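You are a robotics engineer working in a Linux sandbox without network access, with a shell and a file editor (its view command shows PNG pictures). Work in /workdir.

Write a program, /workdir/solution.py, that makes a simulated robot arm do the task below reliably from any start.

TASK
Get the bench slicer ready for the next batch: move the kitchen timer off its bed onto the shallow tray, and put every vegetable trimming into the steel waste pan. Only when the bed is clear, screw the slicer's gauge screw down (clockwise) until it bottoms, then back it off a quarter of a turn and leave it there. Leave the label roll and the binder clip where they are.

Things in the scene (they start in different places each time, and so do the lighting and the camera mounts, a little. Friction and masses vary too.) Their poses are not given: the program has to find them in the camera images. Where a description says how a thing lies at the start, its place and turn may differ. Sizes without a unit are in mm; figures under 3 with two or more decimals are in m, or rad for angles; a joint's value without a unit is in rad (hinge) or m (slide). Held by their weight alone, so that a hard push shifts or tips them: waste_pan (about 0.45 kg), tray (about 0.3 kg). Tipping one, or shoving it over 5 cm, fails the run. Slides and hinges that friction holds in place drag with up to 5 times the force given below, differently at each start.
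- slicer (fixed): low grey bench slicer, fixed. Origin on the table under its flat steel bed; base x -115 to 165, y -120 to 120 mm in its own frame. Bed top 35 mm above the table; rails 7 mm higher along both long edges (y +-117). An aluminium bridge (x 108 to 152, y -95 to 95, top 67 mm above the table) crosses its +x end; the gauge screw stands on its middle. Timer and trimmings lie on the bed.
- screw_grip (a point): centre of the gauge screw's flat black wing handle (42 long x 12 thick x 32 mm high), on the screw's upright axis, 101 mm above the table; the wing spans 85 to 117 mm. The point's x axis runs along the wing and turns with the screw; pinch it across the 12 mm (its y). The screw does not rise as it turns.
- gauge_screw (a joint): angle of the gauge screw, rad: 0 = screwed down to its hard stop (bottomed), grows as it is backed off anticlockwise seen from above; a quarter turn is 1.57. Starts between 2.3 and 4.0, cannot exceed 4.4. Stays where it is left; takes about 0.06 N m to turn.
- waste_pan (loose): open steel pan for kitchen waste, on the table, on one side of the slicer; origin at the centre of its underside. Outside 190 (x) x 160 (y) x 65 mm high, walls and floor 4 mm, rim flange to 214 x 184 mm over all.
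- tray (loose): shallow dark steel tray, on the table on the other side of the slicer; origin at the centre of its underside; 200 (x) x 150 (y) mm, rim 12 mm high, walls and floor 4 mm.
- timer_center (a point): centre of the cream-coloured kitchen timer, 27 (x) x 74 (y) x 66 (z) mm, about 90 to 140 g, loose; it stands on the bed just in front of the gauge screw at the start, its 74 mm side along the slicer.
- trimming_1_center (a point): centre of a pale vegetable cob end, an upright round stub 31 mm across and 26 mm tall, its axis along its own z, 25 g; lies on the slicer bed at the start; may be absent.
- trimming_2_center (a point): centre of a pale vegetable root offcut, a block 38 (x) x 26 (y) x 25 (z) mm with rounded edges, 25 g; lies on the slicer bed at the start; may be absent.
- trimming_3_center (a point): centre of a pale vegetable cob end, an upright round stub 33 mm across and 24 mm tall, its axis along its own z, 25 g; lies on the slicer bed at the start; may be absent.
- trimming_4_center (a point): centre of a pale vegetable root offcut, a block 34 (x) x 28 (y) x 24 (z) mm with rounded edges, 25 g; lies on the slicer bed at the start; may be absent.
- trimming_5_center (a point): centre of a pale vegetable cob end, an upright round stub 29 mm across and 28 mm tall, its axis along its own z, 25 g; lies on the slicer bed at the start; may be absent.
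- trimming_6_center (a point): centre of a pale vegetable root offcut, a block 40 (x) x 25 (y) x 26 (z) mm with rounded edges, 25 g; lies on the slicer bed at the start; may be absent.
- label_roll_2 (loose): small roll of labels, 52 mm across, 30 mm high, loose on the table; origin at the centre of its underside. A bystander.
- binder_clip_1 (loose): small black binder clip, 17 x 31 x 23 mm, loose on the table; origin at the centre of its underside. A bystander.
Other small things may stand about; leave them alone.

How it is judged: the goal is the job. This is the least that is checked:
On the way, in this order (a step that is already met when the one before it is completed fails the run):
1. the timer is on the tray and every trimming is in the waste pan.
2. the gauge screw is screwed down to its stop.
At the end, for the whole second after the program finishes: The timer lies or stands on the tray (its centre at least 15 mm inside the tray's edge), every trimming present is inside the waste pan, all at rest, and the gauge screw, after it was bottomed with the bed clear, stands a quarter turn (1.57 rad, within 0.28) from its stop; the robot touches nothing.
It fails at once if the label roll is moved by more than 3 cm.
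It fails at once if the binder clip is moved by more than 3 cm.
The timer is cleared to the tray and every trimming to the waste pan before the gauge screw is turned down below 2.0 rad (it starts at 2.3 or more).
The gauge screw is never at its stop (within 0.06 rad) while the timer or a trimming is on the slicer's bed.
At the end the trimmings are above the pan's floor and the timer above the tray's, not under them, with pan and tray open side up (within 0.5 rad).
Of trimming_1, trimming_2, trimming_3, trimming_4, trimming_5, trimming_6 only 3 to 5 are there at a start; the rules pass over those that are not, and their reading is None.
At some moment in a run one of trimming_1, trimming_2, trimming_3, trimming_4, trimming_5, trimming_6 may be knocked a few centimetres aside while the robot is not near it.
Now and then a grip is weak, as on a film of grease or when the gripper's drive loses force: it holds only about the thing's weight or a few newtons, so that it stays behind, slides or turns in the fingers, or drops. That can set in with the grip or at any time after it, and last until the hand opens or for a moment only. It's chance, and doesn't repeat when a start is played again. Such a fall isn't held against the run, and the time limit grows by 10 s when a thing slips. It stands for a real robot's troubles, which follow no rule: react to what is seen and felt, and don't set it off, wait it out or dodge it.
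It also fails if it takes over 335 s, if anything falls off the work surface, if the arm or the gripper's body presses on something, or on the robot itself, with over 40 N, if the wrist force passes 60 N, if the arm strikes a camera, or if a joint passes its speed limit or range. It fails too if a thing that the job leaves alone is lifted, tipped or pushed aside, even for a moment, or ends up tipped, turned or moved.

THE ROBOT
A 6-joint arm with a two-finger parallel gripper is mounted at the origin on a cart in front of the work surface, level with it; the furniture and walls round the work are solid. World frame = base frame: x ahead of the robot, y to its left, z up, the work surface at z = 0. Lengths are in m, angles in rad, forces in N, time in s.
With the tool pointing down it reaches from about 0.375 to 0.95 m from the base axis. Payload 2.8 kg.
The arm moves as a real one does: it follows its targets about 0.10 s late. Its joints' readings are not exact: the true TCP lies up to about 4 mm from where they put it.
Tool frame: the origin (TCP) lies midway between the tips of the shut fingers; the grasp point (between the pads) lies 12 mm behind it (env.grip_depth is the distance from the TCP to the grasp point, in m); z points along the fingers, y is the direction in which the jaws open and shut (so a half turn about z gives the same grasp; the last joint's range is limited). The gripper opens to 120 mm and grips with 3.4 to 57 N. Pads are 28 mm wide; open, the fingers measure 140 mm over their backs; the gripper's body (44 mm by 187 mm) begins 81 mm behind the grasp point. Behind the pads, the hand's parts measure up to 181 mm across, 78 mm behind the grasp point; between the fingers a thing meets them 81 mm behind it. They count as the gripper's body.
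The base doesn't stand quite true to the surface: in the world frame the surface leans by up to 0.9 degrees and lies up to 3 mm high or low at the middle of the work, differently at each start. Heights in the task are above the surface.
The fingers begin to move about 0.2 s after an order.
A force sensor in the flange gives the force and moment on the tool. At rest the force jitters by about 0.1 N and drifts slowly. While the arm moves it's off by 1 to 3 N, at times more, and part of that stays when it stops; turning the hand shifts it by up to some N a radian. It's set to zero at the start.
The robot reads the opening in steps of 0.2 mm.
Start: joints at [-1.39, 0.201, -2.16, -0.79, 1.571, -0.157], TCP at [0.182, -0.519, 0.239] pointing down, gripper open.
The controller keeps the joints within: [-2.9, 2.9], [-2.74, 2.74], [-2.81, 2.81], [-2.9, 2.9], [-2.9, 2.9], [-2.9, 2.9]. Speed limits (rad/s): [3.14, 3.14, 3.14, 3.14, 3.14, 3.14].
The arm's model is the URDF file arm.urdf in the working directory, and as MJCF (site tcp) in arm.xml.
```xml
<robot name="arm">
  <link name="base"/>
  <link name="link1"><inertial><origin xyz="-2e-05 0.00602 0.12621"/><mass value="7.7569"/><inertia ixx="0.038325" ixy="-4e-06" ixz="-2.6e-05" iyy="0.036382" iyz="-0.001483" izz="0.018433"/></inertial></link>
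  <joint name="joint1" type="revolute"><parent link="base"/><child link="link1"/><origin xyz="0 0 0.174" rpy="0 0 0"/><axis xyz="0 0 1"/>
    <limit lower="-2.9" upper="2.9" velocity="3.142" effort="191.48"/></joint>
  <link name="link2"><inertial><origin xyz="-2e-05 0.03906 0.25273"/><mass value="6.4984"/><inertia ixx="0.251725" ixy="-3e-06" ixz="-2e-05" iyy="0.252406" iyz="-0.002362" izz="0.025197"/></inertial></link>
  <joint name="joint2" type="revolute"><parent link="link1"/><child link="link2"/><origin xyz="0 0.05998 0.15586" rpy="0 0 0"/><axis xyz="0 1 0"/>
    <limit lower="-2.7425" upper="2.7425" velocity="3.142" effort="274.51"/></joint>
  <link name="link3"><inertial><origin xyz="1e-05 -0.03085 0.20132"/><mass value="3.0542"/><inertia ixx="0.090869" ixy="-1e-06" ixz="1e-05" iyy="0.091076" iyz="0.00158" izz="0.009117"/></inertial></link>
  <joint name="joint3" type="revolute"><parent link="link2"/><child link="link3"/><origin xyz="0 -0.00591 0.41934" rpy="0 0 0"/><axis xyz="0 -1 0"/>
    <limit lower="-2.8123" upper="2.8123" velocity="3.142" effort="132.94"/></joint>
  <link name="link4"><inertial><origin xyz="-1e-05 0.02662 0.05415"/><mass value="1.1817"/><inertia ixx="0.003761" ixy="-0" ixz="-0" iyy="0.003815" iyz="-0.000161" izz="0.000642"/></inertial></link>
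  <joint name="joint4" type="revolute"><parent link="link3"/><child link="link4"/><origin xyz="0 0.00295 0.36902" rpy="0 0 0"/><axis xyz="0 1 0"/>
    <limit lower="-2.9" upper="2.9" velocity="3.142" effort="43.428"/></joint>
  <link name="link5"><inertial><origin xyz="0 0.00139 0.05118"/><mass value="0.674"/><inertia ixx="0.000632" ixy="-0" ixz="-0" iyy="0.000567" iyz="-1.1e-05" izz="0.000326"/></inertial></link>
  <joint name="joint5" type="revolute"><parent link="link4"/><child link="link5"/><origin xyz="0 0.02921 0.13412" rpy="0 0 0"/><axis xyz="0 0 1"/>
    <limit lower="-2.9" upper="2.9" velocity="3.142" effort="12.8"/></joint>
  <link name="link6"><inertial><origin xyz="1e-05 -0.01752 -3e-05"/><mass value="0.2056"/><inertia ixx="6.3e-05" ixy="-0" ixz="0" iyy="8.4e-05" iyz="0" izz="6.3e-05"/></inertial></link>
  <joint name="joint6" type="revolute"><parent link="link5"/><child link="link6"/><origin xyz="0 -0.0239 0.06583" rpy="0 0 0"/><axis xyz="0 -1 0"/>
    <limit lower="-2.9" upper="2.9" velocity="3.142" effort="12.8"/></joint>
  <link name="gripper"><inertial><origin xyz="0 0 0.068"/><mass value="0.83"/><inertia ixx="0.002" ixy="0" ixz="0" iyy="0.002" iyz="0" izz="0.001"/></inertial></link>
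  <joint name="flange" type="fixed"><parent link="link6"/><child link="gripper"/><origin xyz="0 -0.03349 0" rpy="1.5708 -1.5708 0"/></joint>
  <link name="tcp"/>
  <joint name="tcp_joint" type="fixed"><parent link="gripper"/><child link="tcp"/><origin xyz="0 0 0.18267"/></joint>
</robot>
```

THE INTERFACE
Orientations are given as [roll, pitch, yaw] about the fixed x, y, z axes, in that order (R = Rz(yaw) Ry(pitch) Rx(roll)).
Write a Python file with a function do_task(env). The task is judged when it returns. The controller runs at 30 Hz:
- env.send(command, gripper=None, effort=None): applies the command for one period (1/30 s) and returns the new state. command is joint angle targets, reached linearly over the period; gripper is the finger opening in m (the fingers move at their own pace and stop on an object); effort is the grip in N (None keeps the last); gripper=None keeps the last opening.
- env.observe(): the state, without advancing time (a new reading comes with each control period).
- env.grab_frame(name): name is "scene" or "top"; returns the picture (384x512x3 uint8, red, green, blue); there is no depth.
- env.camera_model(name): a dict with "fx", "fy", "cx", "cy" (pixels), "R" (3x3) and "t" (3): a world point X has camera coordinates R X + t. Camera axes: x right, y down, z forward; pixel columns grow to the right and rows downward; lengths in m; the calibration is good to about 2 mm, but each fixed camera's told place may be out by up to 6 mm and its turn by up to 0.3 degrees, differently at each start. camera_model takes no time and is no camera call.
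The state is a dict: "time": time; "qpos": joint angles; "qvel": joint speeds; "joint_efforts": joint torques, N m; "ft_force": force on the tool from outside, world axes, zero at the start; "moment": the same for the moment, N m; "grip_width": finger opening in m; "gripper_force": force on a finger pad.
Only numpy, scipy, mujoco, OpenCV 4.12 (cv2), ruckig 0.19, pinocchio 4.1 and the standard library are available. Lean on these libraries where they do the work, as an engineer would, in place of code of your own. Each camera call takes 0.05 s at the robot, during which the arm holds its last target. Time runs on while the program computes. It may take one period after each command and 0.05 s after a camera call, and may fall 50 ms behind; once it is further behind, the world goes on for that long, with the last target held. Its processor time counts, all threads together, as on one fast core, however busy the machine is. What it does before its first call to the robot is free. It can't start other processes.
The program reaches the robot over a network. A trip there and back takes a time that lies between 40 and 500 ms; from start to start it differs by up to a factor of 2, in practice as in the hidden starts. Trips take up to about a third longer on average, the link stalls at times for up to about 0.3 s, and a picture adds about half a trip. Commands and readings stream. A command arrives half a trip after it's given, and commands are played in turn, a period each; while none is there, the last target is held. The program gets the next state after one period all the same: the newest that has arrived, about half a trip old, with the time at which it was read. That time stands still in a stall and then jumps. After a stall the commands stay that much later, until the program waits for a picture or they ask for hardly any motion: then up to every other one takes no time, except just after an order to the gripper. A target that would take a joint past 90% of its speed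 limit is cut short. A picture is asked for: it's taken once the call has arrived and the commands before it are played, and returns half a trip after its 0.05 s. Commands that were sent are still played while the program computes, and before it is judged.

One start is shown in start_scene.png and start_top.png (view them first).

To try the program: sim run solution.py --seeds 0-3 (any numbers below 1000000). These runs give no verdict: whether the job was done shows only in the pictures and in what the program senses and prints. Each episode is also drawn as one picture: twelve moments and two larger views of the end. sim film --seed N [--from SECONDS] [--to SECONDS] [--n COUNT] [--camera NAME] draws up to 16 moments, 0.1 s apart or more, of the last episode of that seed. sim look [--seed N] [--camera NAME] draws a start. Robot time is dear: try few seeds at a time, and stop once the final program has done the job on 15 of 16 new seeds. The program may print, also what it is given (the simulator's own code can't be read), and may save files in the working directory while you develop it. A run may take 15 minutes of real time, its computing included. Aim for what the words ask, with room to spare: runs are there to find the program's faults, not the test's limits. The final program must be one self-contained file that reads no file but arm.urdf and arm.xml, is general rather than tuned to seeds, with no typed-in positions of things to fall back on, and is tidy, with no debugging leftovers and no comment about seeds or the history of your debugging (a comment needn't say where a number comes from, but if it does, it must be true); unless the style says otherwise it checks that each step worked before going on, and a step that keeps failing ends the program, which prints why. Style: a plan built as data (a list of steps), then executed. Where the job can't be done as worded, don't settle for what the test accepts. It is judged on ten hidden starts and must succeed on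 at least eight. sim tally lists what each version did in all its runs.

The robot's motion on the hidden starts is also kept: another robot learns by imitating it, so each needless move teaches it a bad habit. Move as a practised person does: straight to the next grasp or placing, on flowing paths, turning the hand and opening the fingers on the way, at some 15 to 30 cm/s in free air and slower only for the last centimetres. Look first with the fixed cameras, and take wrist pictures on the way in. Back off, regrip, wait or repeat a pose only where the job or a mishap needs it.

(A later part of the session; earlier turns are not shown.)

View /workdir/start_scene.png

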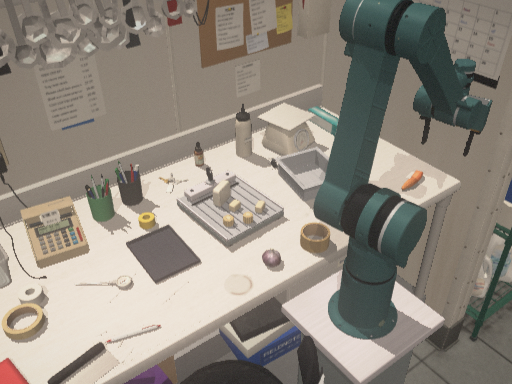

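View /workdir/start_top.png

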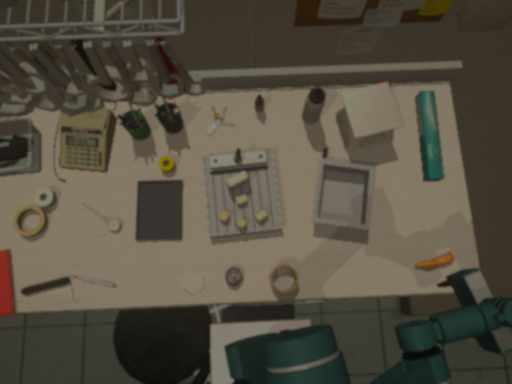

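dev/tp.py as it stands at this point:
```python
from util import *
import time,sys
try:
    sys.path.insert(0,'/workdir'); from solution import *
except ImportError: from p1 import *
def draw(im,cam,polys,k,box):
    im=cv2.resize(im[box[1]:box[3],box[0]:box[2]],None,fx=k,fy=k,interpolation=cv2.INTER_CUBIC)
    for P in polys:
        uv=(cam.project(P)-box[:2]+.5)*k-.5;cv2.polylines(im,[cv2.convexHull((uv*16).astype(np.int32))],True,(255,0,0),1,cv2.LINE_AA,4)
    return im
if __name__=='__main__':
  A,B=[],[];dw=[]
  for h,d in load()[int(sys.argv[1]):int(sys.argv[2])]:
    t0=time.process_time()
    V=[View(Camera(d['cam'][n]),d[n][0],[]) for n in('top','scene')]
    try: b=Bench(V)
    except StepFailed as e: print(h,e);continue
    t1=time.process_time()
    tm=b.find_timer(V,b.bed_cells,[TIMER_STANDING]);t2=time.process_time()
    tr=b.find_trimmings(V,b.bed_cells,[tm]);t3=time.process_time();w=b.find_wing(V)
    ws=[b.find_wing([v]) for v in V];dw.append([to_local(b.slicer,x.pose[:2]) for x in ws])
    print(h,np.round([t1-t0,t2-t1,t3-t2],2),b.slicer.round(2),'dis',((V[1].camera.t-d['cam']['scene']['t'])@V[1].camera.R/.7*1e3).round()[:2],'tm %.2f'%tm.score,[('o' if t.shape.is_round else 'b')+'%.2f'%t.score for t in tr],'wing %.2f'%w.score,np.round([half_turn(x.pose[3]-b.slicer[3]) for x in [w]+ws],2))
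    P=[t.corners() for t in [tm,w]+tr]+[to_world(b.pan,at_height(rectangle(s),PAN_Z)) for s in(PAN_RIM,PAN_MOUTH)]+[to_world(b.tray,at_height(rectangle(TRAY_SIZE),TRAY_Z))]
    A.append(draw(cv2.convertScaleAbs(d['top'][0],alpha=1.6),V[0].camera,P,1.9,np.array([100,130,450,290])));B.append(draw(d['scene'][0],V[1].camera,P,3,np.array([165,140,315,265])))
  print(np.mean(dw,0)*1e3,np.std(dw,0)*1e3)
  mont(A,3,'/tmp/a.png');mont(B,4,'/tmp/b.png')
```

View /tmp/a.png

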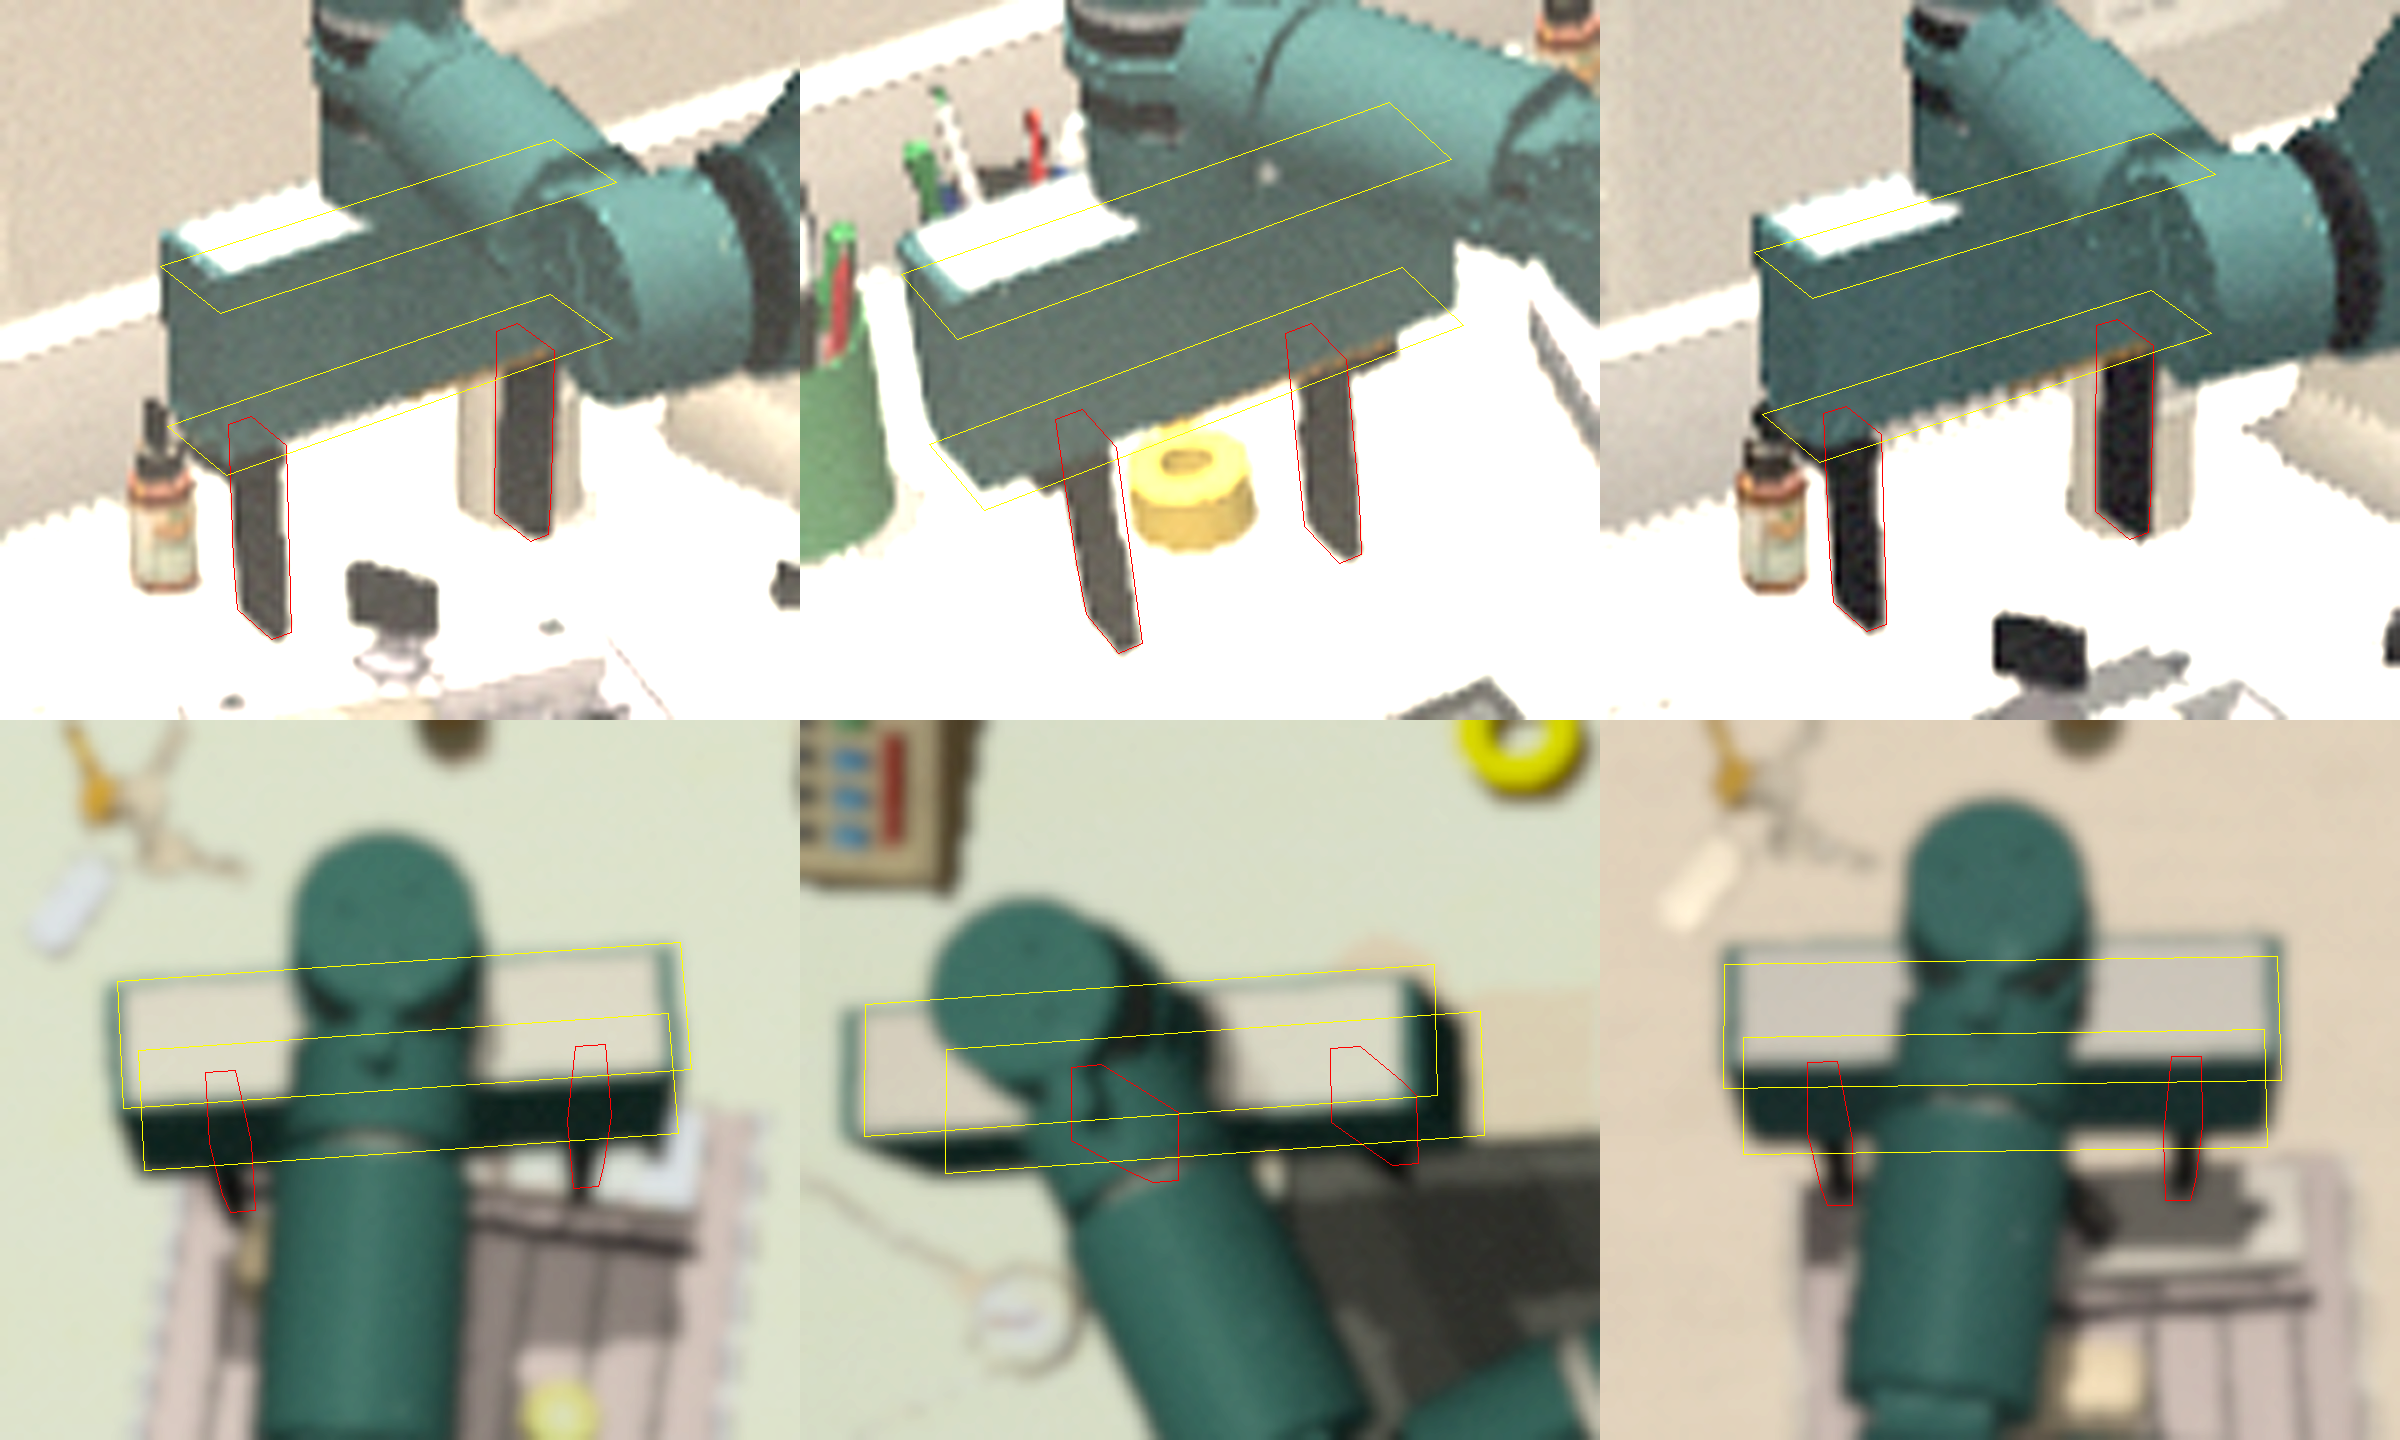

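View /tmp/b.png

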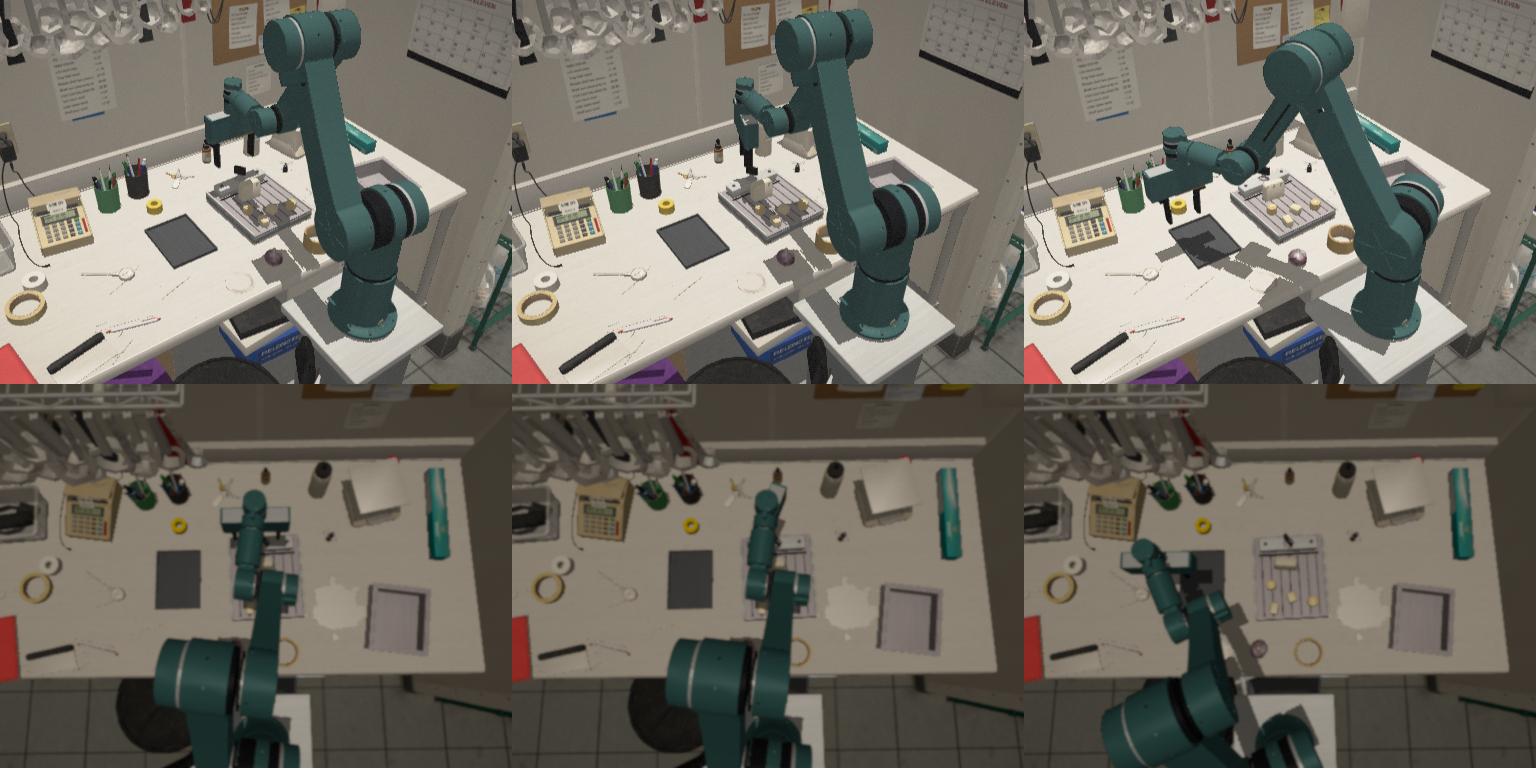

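```bash
cd /workdir/dev; cat > t2.py <<'E'
from tp import *
A=[]
for h,d in load():
    top,sc=[View(Camera(d['cam'][n]),d[n][0],[]) for n in('top','scene')]
    r=scan_table(top, np.minimum(top.thin_lines, 0.15), BED_Z, np.vstack([GROOVES, SLOT])[:, :2],PLAIN_BED, steps(0.9, 0.06));f=fit_slicer(top,r);g=fit_slicer(sc,f)
    print(h,r.round(3),f.round(3),g.round(3))
    for v,p in((top,f),(sc,g)):
        A.append(np.repeat(np.clip(ortho(v.thin_lines,d['cam']['top' if v is top else 'scene'],p[[0,1,3]],.035,(-.18,.2),(-.15,.15),.0013)*700,0,255).astype(np.uint8)[...,None],3,2))
mont(A,8,'/tmp/a.png')
E
python3 t2.py
```

View /tmp/a.png

```text
893ebb [ 0.504 -0.032  0.     0.06 ] [ 0.505 -0.031  0.     0.037] [ 0.511 -0.025  0.     0.03 ]
d0a78c [ 0.516 -0.052  0.    -0.24 ] [ 0.514 -0.05   0.    -0.203] [ 0.498 -0.036  0.    -0.208]
9c66df [0.524 0.052 0.    0.24 ] [0.523 0.053 0.    0.221] [0.526 0.051 0.    0.227]
526f57 [ 0.548 -0.028  0.    -0.06 ] [ 0.546 -0.028  0.    -0.043] [ 0.53  -0.028  0.    -0.048]
50a831 [ 0.548  0.     0.    -0.24 ] [ 0.542  0.002  0.    -0.214] [ 0.549  0.002  0.    -0.202]
81d553 [ 0.532 -0.016  0.    -0.06 ] [ 0.531 -0.018  0.    -0.058] [ 0.541 -0.017  0.    -0.05 ]
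dcbf51 [ 0.54   0.028  0.    -0.12 ] [ 0.539  0.029  0.    -0.117] [ 0.545  0.032  0.    -0.104]
efb971 [ 0.536  0.04   0.    -0.12 ] [ 0.535  0.04   0.    -0.139] [ 0.523  0.042  0.    -0.145]
807a55 [ 0.552 -0.028  0.    -0.18 ] [ 0.549 -0.027  0.    -0.174] [ 0.551 -0.029  0.    -0.175]
0a870d [0.52  0.048 0.    0.12 ] [0.517 0.047 0.    0.141] [0.53  0.043 0.    0.147]
53dba2 [0.532 0.02  0.    0.12 ] [0.528 0.019 0.    0.138] [0.515 0.023 0.    0.147]
17de30 [0.524 0.028 0.    0.   ] [ 0.526  0.029  0.    -0.008] [ 0.524  0.033  0.    -0.012]
258e97 [ 0.516  0.048  0.    -0.18 ] [ 0.513  0.048  0.    -0.163] [ 0.519  0.039  0.    -0.169]
2c90c7 [ 0.54  -0.008  0.     0.18 ] [ 0.541 -0.007  0.     0.184] [ 0.545 -0.006  0.     0.174]
fccd3d [0.54  0.024 0.    0.06 ] [0.539 0.023 0.    0.038] [0.534 0.018 0.    0.045]
ca7f5a [ 0.532  0.036  0.    -0.24 ] [ 0.534  0.034  0.    -0.228] [ 0.525  0.032  0.    -0.231]
```

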